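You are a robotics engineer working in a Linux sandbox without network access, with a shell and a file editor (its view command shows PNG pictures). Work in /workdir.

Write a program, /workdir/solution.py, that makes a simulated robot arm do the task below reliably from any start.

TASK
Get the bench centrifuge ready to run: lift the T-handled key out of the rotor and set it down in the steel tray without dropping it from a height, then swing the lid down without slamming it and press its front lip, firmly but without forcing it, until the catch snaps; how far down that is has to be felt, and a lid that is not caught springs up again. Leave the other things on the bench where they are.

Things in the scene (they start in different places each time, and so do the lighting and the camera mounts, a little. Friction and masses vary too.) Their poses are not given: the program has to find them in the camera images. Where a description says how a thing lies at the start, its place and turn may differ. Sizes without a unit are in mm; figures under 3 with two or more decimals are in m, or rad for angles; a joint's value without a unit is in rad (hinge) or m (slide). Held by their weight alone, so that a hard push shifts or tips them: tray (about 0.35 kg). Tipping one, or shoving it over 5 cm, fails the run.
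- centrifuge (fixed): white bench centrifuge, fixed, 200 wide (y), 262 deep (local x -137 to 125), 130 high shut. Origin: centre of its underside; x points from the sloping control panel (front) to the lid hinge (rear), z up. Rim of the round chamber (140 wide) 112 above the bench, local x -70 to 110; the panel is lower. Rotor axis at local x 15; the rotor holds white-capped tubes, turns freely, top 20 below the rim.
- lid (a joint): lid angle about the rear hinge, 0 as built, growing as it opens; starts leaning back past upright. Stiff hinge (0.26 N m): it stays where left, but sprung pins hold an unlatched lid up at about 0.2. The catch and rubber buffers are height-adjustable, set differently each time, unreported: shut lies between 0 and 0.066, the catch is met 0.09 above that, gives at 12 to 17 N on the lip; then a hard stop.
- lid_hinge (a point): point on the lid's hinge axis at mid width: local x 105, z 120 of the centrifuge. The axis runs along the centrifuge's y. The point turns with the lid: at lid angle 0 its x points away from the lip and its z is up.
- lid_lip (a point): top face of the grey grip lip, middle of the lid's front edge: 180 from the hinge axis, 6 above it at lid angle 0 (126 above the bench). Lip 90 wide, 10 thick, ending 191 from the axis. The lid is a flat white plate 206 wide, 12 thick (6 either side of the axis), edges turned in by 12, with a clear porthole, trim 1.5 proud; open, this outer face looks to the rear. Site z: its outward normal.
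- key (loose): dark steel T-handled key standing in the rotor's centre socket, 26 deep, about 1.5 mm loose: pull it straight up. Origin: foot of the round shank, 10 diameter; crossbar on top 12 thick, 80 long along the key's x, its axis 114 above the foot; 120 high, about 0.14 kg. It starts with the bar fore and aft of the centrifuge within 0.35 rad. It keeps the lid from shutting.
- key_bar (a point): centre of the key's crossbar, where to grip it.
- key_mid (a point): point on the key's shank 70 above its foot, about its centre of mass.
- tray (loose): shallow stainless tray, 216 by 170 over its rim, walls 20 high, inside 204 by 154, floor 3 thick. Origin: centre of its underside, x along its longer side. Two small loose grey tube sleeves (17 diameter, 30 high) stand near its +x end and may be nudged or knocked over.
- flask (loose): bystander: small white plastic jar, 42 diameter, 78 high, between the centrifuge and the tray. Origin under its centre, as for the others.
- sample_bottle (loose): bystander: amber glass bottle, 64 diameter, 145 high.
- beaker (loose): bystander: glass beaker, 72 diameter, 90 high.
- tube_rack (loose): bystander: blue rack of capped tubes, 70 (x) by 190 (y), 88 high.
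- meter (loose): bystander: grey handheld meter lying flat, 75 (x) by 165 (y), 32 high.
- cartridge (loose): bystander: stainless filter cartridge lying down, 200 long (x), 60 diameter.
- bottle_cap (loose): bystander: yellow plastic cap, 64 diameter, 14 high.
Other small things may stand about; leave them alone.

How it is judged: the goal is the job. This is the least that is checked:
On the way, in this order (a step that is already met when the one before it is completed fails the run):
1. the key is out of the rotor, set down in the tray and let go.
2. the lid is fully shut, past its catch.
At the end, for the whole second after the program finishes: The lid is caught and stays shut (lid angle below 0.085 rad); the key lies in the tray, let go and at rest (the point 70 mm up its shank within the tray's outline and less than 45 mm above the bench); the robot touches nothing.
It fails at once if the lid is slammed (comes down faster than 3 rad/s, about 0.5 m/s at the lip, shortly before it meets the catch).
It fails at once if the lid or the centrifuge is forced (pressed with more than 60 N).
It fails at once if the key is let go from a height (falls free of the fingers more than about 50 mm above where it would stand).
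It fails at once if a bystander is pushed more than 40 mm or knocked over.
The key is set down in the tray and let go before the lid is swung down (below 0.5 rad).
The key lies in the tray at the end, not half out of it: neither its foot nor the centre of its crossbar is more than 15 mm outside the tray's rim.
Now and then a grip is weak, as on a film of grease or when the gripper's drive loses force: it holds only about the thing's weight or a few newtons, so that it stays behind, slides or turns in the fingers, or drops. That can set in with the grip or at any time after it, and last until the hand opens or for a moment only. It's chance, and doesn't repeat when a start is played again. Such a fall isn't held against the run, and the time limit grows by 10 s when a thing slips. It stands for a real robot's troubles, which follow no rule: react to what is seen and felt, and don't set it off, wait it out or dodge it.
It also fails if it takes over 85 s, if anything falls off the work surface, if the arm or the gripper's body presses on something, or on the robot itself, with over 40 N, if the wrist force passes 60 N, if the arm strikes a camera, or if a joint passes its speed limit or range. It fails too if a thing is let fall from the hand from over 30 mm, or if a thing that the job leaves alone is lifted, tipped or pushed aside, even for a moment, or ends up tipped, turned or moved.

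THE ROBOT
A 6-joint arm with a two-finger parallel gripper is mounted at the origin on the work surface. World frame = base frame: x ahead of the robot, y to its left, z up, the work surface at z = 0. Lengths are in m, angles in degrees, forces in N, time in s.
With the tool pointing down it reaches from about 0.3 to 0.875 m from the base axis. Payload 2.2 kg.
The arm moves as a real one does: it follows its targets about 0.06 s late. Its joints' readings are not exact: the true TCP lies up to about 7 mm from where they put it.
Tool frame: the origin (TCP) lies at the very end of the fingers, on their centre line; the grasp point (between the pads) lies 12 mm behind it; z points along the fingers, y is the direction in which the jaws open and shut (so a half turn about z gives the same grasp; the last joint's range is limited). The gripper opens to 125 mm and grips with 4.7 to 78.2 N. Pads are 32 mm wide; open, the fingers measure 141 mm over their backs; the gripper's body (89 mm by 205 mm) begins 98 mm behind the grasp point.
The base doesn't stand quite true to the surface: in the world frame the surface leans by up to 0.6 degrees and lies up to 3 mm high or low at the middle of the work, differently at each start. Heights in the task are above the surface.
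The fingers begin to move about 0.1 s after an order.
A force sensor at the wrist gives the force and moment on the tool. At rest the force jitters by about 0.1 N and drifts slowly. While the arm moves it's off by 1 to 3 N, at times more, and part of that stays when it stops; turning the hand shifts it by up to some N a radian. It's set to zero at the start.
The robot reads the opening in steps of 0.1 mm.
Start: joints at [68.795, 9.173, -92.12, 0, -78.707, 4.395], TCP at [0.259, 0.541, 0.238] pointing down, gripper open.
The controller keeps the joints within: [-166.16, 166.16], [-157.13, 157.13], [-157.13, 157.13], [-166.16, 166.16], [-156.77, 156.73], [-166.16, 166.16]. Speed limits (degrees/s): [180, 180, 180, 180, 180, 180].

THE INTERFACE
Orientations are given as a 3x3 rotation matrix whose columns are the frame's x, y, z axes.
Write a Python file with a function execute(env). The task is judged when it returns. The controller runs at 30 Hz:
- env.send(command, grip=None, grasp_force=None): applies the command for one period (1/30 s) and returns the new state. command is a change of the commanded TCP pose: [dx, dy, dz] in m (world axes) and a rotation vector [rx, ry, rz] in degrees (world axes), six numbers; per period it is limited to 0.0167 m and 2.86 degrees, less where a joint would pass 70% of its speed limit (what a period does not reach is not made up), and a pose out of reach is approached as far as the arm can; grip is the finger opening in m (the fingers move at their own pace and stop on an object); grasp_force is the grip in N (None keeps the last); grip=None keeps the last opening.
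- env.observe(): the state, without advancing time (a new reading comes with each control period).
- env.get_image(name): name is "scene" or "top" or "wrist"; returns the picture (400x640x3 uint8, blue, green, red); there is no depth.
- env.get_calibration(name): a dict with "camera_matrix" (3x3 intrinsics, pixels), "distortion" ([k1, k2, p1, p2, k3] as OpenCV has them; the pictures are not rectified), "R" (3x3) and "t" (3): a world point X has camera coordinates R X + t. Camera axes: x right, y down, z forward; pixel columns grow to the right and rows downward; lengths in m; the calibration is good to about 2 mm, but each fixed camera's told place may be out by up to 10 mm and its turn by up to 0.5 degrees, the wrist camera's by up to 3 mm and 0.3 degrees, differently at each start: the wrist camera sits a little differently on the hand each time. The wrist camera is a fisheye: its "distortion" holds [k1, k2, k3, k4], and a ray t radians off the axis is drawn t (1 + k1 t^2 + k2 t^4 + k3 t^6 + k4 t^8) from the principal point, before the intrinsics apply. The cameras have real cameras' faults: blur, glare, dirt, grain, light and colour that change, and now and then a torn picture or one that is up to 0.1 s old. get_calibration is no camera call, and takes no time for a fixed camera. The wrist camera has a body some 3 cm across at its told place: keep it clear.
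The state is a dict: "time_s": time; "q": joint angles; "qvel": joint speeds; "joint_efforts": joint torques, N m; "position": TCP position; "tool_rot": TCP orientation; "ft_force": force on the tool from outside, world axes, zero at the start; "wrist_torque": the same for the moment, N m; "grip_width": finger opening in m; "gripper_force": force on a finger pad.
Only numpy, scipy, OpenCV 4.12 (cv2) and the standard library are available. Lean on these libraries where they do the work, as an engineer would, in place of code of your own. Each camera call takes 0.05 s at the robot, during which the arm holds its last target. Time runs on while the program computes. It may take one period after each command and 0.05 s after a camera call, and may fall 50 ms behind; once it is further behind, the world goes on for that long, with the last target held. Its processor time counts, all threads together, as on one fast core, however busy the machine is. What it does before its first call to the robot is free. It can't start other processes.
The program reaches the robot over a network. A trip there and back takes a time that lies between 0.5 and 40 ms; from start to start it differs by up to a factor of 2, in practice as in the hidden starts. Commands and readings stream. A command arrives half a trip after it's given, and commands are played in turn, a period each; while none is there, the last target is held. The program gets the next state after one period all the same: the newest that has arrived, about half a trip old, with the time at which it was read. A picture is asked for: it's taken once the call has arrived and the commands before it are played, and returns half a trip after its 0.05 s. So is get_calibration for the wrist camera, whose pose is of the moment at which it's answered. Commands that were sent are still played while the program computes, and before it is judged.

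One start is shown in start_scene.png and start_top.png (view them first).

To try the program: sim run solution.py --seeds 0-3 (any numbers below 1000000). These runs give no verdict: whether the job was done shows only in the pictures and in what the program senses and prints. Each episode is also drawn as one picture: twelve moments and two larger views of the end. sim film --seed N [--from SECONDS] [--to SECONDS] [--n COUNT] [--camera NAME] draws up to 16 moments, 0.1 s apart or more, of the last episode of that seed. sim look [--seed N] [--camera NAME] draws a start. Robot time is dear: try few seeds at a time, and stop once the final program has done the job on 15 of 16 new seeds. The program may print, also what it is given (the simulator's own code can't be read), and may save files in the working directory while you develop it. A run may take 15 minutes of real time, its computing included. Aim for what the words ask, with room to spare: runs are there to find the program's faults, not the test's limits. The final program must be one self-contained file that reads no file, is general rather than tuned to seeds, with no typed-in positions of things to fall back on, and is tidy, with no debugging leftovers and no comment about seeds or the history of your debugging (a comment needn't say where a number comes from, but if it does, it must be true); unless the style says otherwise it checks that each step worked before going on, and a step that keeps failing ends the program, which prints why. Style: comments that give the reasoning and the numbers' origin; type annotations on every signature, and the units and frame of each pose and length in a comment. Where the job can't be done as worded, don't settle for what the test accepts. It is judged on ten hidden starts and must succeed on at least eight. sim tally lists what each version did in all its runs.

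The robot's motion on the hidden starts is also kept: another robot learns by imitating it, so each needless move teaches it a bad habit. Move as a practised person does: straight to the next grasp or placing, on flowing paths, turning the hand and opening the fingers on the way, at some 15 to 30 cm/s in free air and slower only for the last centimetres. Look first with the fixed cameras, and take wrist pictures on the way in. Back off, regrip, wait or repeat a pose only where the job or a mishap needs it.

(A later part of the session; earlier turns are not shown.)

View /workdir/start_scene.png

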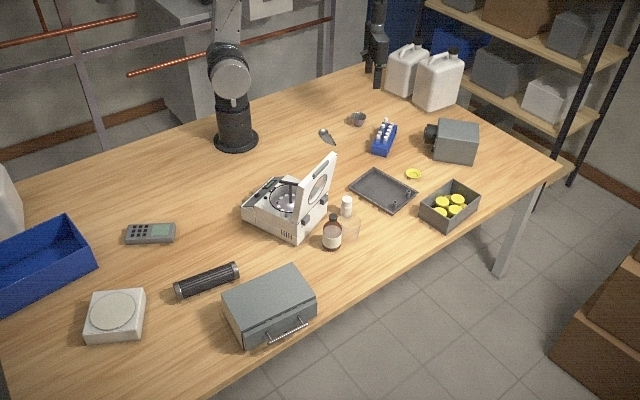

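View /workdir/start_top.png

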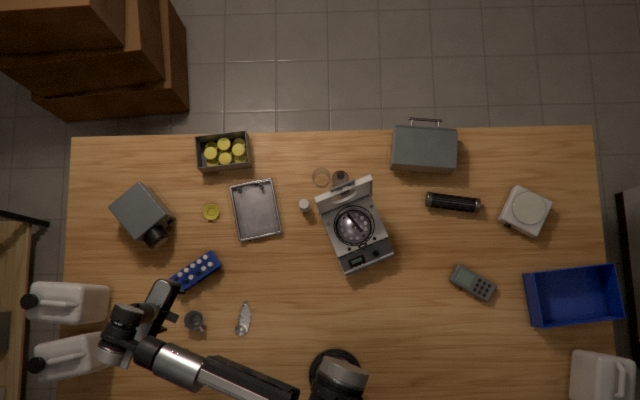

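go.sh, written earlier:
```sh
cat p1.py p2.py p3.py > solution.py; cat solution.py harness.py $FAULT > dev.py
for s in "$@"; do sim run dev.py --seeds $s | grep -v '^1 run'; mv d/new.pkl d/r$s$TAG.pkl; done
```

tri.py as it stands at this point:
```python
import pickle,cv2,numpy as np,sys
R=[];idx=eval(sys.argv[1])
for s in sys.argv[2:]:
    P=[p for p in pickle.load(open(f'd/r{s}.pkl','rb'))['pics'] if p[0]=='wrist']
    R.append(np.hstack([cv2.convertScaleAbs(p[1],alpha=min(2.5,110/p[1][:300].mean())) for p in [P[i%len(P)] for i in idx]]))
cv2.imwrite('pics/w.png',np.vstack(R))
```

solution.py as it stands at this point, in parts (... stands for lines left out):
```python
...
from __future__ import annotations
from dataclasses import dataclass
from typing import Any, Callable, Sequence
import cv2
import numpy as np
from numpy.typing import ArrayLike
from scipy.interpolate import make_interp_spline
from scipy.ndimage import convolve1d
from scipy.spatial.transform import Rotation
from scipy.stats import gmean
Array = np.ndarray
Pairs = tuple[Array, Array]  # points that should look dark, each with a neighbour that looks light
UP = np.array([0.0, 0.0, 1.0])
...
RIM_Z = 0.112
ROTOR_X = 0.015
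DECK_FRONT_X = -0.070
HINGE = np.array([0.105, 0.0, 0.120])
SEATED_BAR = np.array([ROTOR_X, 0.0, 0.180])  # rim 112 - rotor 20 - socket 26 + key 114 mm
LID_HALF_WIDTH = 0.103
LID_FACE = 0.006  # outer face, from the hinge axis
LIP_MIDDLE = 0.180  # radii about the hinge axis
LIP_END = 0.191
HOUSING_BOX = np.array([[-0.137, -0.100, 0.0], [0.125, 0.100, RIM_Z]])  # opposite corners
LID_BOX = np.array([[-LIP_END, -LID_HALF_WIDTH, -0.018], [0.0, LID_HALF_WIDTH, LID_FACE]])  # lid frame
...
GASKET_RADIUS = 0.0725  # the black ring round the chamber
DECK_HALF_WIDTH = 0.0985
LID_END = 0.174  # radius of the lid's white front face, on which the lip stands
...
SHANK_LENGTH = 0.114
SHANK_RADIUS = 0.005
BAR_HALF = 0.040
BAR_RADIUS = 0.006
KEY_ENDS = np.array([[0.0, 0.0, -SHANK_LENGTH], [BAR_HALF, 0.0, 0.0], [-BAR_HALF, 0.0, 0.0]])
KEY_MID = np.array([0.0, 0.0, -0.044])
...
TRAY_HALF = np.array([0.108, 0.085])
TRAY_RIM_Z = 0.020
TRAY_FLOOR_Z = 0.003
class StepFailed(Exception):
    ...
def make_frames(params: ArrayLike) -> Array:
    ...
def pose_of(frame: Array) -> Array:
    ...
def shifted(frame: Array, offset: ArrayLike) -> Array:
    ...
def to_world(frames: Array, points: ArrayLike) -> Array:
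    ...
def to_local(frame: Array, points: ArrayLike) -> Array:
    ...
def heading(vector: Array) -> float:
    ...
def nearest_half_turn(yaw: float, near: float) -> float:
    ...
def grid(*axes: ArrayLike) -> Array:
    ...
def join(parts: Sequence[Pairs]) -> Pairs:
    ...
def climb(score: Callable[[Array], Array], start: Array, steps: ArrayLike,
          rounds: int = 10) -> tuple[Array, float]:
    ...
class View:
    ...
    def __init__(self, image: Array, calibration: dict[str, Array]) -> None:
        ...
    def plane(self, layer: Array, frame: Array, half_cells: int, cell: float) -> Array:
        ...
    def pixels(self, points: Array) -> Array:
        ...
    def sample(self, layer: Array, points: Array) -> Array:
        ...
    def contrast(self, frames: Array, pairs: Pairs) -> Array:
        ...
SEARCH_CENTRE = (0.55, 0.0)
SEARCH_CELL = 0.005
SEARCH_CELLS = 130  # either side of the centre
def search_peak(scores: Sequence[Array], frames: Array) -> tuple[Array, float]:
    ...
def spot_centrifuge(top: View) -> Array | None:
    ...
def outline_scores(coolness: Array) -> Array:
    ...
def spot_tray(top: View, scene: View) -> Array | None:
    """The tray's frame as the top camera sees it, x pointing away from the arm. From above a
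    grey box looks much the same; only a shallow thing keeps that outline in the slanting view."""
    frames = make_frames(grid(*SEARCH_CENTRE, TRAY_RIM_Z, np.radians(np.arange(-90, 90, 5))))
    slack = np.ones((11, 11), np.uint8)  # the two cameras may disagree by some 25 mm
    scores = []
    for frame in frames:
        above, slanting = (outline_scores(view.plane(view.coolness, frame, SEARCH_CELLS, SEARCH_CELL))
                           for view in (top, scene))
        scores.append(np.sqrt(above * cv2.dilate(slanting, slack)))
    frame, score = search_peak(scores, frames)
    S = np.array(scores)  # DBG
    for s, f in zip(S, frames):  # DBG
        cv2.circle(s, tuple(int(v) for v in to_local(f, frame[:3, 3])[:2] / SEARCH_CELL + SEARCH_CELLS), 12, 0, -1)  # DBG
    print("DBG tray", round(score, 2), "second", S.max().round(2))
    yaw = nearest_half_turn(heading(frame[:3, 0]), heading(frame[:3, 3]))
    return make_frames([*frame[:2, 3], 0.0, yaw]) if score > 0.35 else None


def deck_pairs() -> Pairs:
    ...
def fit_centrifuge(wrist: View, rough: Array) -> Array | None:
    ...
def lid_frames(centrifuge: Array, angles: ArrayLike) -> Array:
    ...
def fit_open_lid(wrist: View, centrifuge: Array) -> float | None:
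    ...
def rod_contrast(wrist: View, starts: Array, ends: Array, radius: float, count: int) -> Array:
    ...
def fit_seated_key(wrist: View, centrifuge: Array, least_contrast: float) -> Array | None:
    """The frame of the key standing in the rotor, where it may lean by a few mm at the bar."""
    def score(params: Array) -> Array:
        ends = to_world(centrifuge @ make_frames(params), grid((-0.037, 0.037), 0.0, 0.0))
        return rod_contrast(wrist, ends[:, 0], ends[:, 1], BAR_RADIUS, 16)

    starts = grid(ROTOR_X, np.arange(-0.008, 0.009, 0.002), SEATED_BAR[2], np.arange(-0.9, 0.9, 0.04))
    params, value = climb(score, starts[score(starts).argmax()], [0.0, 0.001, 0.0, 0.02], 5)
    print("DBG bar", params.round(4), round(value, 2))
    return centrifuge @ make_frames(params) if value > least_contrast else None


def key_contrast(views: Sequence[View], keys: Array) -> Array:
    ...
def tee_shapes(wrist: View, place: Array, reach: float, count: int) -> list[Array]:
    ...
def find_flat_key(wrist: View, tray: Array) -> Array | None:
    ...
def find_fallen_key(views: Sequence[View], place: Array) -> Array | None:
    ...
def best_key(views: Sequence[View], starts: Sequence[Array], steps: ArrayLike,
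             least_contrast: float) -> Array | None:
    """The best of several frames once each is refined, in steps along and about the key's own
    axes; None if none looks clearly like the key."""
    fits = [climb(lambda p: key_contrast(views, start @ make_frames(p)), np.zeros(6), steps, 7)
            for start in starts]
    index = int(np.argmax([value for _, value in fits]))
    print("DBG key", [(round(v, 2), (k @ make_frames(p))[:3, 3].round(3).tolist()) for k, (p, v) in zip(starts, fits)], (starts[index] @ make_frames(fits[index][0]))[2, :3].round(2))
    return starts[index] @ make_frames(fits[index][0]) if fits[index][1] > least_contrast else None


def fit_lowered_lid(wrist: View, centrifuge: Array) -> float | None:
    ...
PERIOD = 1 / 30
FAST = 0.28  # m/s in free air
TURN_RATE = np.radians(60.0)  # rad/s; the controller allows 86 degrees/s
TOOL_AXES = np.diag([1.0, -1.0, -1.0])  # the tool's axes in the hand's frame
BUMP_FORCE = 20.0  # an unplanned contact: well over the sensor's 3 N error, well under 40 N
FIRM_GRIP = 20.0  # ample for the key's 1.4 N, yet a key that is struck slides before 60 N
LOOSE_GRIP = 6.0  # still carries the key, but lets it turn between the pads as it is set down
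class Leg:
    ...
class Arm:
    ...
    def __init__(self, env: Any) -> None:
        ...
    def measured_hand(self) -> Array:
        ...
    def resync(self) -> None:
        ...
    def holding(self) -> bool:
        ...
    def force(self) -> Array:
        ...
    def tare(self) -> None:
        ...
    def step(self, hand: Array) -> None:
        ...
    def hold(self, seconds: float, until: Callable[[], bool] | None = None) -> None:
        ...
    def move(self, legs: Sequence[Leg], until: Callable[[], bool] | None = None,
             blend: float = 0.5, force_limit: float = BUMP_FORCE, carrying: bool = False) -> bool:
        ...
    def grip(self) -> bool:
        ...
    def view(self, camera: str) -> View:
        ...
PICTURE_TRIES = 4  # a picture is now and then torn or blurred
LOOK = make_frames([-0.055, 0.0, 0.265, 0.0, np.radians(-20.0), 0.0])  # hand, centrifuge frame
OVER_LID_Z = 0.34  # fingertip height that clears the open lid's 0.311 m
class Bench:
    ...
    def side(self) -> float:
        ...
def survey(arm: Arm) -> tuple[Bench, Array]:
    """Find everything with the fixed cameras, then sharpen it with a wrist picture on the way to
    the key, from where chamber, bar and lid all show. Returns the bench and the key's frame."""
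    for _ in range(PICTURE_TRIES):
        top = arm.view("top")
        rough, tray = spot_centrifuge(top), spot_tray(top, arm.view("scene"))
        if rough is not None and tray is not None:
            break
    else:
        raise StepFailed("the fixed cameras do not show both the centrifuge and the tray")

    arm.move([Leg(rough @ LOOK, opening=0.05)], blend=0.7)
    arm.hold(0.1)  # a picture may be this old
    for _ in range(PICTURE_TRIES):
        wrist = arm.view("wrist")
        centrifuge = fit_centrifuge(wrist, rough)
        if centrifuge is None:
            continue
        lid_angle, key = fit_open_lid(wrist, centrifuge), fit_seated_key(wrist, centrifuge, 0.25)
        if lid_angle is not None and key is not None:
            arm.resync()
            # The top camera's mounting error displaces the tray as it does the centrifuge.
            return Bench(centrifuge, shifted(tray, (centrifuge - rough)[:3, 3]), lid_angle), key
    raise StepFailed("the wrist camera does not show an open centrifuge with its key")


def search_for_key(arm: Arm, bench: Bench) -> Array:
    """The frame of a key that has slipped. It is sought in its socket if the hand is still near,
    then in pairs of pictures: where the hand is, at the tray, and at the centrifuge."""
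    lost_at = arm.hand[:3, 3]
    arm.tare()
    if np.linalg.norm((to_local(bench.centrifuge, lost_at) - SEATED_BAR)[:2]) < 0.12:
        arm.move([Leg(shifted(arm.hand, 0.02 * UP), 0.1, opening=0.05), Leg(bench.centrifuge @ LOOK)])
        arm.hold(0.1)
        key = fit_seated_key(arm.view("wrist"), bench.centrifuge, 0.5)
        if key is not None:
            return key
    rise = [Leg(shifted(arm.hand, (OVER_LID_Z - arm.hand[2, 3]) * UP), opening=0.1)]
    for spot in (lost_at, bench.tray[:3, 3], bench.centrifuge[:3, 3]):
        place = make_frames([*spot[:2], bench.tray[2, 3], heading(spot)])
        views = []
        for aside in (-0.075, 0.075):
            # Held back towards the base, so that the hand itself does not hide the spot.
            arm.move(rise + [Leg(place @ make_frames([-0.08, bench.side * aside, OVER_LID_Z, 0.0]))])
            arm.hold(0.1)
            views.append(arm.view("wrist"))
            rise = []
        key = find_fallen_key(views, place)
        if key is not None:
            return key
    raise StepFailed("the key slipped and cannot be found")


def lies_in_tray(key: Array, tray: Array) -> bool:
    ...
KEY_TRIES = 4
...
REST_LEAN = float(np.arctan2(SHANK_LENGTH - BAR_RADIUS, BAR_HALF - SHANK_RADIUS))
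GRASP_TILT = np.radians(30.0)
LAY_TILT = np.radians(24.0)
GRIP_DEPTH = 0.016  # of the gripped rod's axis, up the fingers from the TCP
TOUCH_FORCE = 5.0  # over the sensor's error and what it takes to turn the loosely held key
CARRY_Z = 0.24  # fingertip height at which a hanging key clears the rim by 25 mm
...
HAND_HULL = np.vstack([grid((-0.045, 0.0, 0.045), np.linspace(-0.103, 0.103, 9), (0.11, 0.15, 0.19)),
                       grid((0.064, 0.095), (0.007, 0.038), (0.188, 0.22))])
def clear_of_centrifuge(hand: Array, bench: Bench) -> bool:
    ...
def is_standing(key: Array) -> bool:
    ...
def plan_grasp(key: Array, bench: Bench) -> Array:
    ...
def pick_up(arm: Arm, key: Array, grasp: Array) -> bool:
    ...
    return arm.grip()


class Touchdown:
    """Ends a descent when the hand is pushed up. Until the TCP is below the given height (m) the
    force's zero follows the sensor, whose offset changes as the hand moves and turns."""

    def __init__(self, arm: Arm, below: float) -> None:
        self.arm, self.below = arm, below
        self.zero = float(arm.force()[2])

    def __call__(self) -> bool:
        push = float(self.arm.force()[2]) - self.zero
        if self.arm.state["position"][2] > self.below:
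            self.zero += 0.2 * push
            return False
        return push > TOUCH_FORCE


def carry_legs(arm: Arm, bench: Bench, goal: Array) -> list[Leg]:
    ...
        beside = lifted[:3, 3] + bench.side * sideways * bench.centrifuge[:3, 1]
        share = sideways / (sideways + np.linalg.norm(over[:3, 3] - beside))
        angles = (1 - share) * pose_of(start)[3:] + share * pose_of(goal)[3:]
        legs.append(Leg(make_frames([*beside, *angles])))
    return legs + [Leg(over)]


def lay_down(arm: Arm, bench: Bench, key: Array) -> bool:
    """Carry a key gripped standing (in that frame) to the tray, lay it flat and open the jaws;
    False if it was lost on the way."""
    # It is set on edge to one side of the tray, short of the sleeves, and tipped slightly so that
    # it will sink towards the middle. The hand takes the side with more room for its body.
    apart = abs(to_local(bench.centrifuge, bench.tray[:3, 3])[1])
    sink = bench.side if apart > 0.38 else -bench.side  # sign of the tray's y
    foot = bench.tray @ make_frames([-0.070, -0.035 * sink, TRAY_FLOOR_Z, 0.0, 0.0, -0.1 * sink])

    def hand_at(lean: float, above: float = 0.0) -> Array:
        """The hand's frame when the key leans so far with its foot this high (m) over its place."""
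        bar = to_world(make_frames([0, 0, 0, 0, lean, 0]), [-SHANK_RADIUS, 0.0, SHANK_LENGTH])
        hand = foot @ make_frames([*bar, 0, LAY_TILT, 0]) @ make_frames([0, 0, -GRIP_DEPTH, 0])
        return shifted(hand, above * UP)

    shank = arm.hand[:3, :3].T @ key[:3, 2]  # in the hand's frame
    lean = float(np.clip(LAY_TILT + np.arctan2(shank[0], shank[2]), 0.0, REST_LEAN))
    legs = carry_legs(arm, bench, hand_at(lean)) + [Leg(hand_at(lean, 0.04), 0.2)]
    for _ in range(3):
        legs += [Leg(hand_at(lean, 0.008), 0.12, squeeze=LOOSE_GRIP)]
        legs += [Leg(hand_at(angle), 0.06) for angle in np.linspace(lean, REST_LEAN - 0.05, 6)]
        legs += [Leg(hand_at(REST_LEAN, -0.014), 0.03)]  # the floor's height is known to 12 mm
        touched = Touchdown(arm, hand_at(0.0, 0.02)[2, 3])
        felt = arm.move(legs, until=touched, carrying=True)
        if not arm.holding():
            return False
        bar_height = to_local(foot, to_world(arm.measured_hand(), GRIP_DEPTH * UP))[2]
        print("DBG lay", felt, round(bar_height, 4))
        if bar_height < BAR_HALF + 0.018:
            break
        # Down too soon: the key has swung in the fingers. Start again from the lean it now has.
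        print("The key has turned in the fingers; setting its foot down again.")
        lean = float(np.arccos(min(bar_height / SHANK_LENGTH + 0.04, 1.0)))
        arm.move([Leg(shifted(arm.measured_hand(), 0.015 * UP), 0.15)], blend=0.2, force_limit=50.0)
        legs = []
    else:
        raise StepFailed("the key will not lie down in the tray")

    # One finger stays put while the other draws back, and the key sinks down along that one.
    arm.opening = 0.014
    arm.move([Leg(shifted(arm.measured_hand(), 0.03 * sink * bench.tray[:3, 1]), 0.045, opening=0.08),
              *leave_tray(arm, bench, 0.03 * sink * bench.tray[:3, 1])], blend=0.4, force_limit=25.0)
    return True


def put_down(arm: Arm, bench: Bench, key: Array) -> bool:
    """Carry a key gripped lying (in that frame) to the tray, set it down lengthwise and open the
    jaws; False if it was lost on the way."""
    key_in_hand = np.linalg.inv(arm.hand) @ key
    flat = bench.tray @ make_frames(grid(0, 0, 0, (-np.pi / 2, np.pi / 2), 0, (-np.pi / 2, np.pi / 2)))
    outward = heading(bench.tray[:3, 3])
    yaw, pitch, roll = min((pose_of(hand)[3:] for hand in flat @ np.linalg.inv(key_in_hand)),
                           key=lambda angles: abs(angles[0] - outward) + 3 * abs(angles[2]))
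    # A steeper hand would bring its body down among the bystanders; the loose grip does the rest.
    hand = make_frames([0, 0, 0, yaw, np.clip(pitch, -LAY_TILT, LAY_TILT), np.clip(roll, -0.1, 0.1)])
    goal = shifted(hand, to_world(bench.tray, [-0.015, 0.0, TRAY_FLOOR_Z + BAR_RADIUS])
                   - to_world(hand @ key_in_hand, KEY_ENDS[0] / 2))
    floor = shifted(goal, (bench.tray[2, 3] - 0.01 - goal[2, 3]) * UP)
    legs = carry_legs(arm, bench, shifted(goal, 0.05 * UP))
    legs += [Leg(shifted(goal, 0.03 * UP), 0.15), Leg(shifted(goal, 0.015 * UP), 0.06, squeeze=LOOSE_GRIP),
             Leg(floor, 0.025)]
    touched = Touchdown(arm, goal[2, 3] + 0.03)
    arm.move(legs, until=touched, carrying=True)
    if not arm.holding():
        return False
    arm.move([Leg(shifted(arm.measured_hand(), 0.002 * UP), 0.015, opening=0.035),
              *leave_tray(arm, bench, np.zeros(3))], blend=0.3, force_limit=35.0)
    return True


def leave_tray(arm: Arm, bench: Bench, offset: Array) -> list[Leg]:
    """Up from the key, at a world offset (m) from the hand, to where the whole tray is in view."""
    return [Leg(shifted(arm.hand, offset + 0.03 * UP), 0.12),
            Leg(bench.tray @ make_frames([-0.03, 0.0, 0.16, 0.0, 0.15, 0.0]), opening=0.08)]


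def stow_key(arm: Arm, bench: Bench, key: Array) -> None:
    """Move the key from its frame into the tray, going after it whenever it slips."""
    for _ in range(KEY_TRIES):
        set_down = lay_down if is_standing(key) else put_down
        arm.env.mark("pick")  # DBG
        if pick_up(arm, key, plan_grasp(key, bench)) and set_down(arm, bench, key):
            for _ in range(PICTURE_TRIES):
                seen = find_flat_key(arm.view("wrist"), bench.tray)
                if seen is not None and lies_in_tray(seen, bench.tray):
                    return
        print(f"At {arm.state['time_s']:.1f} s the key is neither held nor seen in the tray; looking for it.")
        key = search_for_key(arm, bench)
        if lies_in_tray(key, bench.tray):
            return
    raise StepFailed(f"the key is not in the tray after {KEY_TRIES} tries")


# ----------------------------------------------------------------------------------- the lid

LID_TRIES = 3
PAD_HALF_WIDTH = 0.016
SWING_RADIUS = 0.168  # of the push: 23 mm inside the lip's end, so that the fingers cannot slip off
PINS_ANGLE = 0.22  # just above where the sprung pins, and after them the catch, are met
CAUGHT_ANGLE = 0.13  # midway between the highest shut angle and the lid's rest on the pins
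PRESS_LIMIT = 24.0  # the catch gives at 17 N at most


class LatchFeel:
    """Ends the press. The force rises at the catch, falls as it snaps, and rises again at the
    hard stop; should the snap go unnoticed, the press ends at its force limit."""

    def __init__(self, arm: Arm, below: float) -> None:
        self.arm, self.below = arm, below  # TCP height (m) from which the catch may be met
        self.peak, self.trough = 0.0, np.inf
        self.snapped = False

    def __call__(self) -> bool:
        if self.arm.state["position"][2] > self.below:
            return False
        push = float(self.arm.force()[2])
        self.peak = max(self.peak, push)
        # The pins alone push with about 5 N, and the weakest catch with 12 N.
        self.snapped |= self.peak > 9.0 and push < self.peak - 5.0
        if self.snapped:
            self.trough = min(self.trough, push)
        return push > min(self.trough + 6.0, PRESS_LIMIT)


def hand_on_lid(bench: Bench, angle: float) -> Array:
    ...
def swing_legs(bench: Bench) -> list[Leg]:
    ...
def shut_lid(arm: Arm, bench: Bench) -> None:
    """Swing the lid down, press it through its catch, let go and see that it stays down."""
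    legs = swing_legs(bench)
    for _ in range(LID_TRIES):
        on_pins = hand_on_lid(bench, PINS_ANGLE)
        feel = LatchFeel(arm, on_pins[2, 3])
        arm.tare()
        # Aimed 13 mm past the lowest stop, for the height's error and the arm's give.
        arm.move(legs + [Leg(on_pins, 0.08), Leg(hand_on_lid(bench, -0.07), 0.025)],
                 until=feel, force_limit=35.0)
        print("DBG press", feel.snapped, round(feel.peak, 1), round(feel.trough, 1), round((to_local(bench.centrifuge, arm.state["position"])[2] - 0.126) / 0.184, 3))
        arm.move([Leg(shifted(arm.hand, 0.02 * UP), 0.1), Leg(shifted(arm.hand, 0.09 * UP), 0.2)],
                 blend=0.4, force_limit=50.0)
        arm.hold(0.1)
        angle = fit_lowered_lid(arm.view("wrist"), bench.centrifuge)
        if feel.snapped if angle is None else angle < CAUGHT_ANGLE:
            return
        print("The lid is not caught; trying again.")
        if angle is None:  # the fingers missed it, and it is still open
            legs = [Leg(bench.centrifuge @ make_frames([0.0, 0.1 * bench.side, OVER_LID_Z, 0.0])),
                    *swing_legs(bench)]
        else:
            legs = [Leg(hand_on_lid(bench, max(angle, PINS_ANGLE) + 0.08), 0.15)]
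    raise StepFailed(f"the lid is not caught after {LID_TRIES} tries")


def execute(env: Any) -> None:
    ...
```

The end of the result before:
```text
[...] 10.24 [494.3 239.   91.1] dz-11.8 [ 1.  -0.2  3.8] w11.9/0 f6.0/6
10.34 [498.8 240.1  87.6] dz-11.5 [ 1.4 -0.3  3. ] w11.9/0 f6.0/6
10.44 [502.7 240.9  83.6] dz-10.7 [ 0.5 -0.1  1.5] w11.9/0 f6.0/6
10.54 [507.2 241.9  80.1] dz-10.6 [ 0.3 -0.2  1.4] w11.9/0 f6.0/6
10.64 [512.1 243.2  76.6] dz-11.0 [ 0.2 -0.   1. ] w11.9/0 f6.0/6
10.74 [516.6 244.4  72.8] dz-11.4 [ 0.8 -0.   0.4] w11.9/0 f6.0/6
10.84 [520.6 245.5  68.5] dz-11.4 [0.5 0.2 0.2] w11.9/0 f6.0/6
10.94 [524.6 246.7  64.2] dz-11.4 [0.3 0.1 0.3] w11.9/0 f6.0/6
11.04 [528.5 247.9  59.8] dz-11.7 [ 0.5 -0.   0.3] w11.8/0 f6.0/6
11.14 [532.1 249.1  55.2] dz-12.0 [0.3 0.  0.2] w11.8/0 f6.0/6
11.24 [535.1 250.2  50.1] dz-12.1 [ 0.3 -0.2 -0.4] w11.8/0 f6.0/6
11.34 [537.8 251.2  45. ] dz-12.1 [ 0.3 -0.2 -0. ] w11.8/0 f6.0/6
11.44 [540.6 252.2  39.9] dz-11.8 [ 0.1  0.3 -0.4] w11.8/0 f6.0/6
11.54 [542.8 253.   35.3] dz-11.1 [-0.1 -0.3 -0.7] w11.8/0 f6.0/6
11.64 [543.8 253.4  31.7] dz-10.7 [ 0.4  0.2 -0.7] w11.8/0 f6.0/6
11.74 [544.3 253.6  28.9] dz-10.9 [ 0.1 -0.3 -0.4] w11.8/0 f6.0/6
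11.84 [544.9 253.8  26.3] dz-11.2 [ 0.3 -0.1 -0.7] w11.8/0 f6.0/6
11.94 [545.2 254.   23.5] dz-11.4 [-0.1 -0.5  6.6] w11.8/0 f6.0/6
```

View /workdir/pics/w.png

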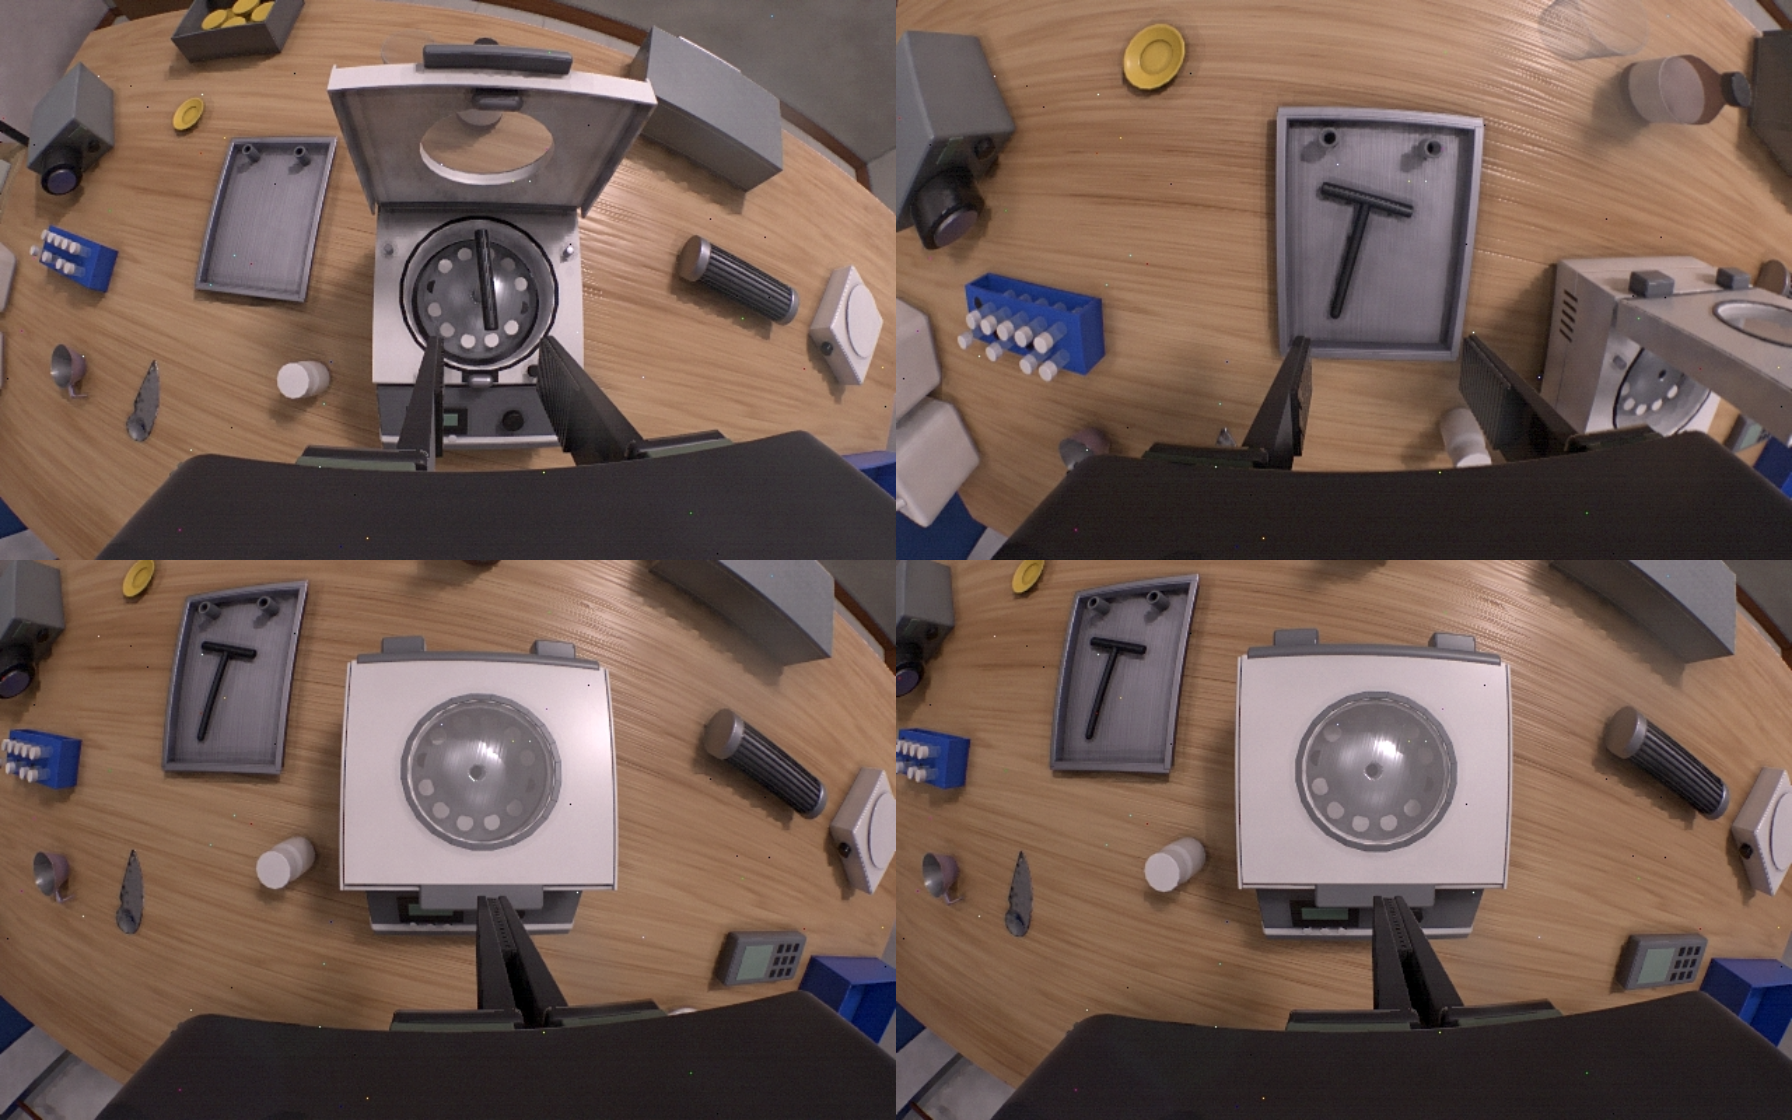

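```bash
cd /workdir; python3 - <<'E'
import pickle,numpy as np
for s in (0,1,2,4,6,7,8,9,10,11,12,13):
    L=[l[0] for l in pickle.load(open(f'd/r{s}.pkl','rb'))['log']];z0=0;a=[];b=[]
    for o in L:
        z=o['position'][2];p=o['ft_force'][2]-z0
        if z>.122:z0+=.2*p
        elif z>.07:a.append(p)
        elif z>.042:b.append(p)
        else:break
    print(s,round(max(a),1),round(max(b),1),'free',round(max(np.linalg.norm(o['ft_force']) for o in L[:330] if o['position'][2]>.19),1))
E
python3 - <<'E'
s=open('/workdir/p3.py').read()
def rep(a,b):
    global s
    assert a in s,a
    s=s.replace(a,b)
rep("CAUGHT_ANGLE = 0.13  # midway between the highest shut angle and the lid's rest on the pins","CAUGHT_ANGLE = 0.095  # as seen: a shut lid was measured at up to 0.04, one on its pins at 0.15")
rep('bench.centrifuge, 0.5)','bench.centrifuge, 0.4)');rep("centrifuge, 0.25)","centrifuge, 0.3)")
rep('''below: float) -> None:
        self.arm, self.below = arm, below
''','''below: float, force: float = TOUCH_FORCE) -> None:
        self.arm, self.below, self.force = arm, below, force
''');rep("return push > TOUCH_FORCE","return push > self.force")
rep("    for _ in range(3):\n","    for touch_force in (TOUCH_FORCE, UPRIGHT_TOUCH_FORCE, UPRIGHT_TOUCH_FORCE):\n")
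rep("Touchdown(arm, hand_at(0.0, 0.02)[2, 3])","Touchdown(arm, hand_at(0.0, 0.02)[2, 3], touch_force)")
rep("CARRY_Z =","UPRIGHT_TOUCH_FORCE = 8.0  # turning it over from upright was measured to take 6 N\nCARRY_Z =")
rep("felt = arm.move","arm.move");rep("felt, round","round")
rep('''    arm.opening = 0.014
    arm.move([Leg(shifted(arm.measured_hand(), 0.03 * sink * bench.tray[:3, 1]), 0.045, opening=0.08),
              *leave_tray(arm, bench, 0.03 * sink * bench.tray[:3, 1])], blend=0.4, force_limit=BACK_OFF_FORCE)
''','''    arm.opening = 2 * BAR_RADIUS + 0.002
    aside = shifted(arm.measured_hand(), 0.03 * sink * bench.tray[:3, 1])
    let_go(arm, bench, Leg(aside, 0.045, opening=0.08))
''')
rep('''    arm.move([Leg(shifted(arm.measured_hand(), 0.002 * UP), 0.015, opening=0.035),
              *leave_tray(arm, bench, np.zeros(3))], blend=0.3, force_limit=BACK_OFF_FORCE)
''','''    let_go(arm, bench, Leg(shifted(arm.measured_hand(), 0.002 * UP), 0.008, opening=0.035))
''')
a=s.index("def leave_tray");b=s.index("def stow_key");s=s[:a]+s[b:]
rep("def lay_down",'''def let_go(arm: Arm, bench: Bench, release: Leg) -> None:
    """Run the leg that opens the jaws, and go on up to where the whole tray is in view."""
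    arm.step(arm.measured_hand())  # stop pressing
    overlook = bench.tray @ make_frames([-0.03, 0.0, 0.16, 0.0, 0.15, 0.0])
    arm.move([release, Leg(shifted(release.hand, 0.03 * UP), 0.12), Leg(overlook, 0.22, opening=0.08)],
             force_limit=BACK_OFF_FORCE)


def lay_down''')
rep('''0.09 * UP), 0.2)],
                 blend=0.4, force''','''0.09 * UP), 0.18)],
                 force''')
rep('''        print(f"At {arm.state['time_s']:.1f} s the key is neither held nor seen in the tray; looking for it.")''','''        print("The key is neither held nor seen in the tray; looking for it.")''')
rep('''        if bar_height < BAR_HALF + 0.018:
''','''        if bar_height < BAR_HALF + 0.018:  # on edge, the bar's centre is half its length up
''')
rep('''        if feel.snapped if angle is None else angle < CAUGHT_ANGLE:
            return
''','''        caught = feel.snapped if angle is None else angle < CAUGHT_ANGLE
        if caught:
            return
''')
rep("# The pins alone push with about 5 N, and the weakest catch with 12 N.","# The pins alone push with about 5 N; the weakest catch was measured at 9.5 N.")
rep("self.peak > 9.0 and","self.peak > 8.5 and")
rep('''        key = fit_seated_key(arm.view("wrist"), bench.centrifuge, 0.4)''','''        key = fit_seated_key(arm.view("wrist"), bench.centrifuge, 0.4)  # stricter: it may be gone''')
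open('/workdir/p3.py','w').write(s)
s=open('/workdir/p1.py').read()
rep('''where it may lean by a few mm at the bar."""''','''where it may lean by a few mm at the bar.
    An empty rotor was measured to show a contrast of up to 0.25, the bar one of 0.5 to 1."""''')
rep('''axes; None if none looks clearly like the key."""''','''axes; None if none looks clearly like the key. In full view the key was measured to show a
    contrast of 0.7 or more, shadows and other things one of under 0.6."""''')
rep('''    S = np.array(scores)  # DBG\n''','''    S = np.array(scores)  # DBG\n''')
open('/workdir/p1.py','w').write(s)
E
cd /workdir; sed -i 's/^cat p1.py.*/cat p1.py p2.py p3.py harness.py $FAULT > dev.py/' go.sh; cat p1.py p2.py p3.py | grep -v DBG > solution.py; sim run solution.py --seeds 100-107
```

```text
0 1.3 1.8 free 4.7
1 -0.0 1.8 free 4.3
2 0.3 1.4 free 4.3
4 0.3 1.7 free 4.2
6 1.3 2.2 free 3.5
7 0.7 1.7 free 3.6
8 0.5 2.2 free 4.4
9 0.2 2.1 free 4.0
10 0.4 2.1 free 3.5
11 0.1 1.7 free 3.2
12 -0.2 1.1 free 2.9
13 0.1 1.7 free 3.1
seed 100: ran (17.52 s, 0.18 s of it while the program computed)
  peaks (forces smoothed over 0.04 s; joint_speed as a share of its limit): {'wrist_N': 15.62, 'joint_speed': 0.5}
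  printed:
    Done: the key lies in the tray and the lid is caught.
seed 101: ran (19.07 s, 0.12 s of it while the program computed)
  peaks (forces smoothed over 0.04 s; joint_speed as a share of its limit): {'wrist_N': 20.97, 'joint_speed': 0.56}
  printed:
    Done: the key lies in the tray and the lid is caught.
seed 102: ran (18.15 s, 0.11 s of it while the program computed)
  peaks (forces smoothed over 0.04 s; joint_speed as a share of its limit): {'wrist_N': 18.64, 'joint_speed': 0.37}
  printed:
    Done: the key lies in the tray and the lid is caught.
seed 103: ran (20.12 s, 0.17 s of it while the program computed)
  peaks (forces smoothed over 0.04 s; joint_speed as a share of its limit): {'wrist_N': 20.22, 'joint_speed': 0.32}
  printed:
    Done: the key lies in the tray and the lid is caught.
seed 104: ran (18.57 s, 0.18 s of it while the program computed)
  peaks (forces smoothed over 0.04 s; joint_speed as a share of its limit): {'wrist_N': 17.38, 'joint_speed': 0.32}
  printed:
    Done: the key lies in the tray and the lid is caught.
seed 105: ran (19.27 s, 0.18 s of it while the program computed)
  peaks (forces smoothed over 0.04 s; joint_speed as a share of its limit): {'wrist_N': 14.84, 'joint_speed': 0.37}
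  printed:
    Done: the key lies in the tray and the lid is caught.
seed 106: ran (19.32 s, 0.17 s of it while the program computed)
  peaks (forces smoothed over 0.04 s; joint_speed as a share of its limit): {'wrist_N': 20.83, 'joint_speed': 0.59}
  printed:
    Done: the key lies in the tray and the lid is caught.
seed 107: ran (17.36 s, 0.21 s of it while the program computed)
  peaks (forces smoothed over 0.04 s; joint_speed as a share of its limit): {'wrist_N': 18.77, 'joint_speed': 0.7}
  printed:
    Done: the key lies in the tray and the lid is caught.
seed 100 drawn, picture: /workdir/pics/film_45_100.png
seed 101 drawn, picture: /workdir/pics/film_45_101.png
seed 102 drawn, picture: /workdir/pics/film_45_102.png
seed 103 drawn, picture: /workdir/pics/film_45_103.png
seed 104 drawn, picture: /workdir/pics/film_45_104.png
seed 105 drawn, picture: /workdir/pics/film_45_105.png
seed 106 drawn, picture: /workdir/pics/film_45_106.png
seed 107 drawn, picture: /workdir/pics/film_45_107.png
8 run
```

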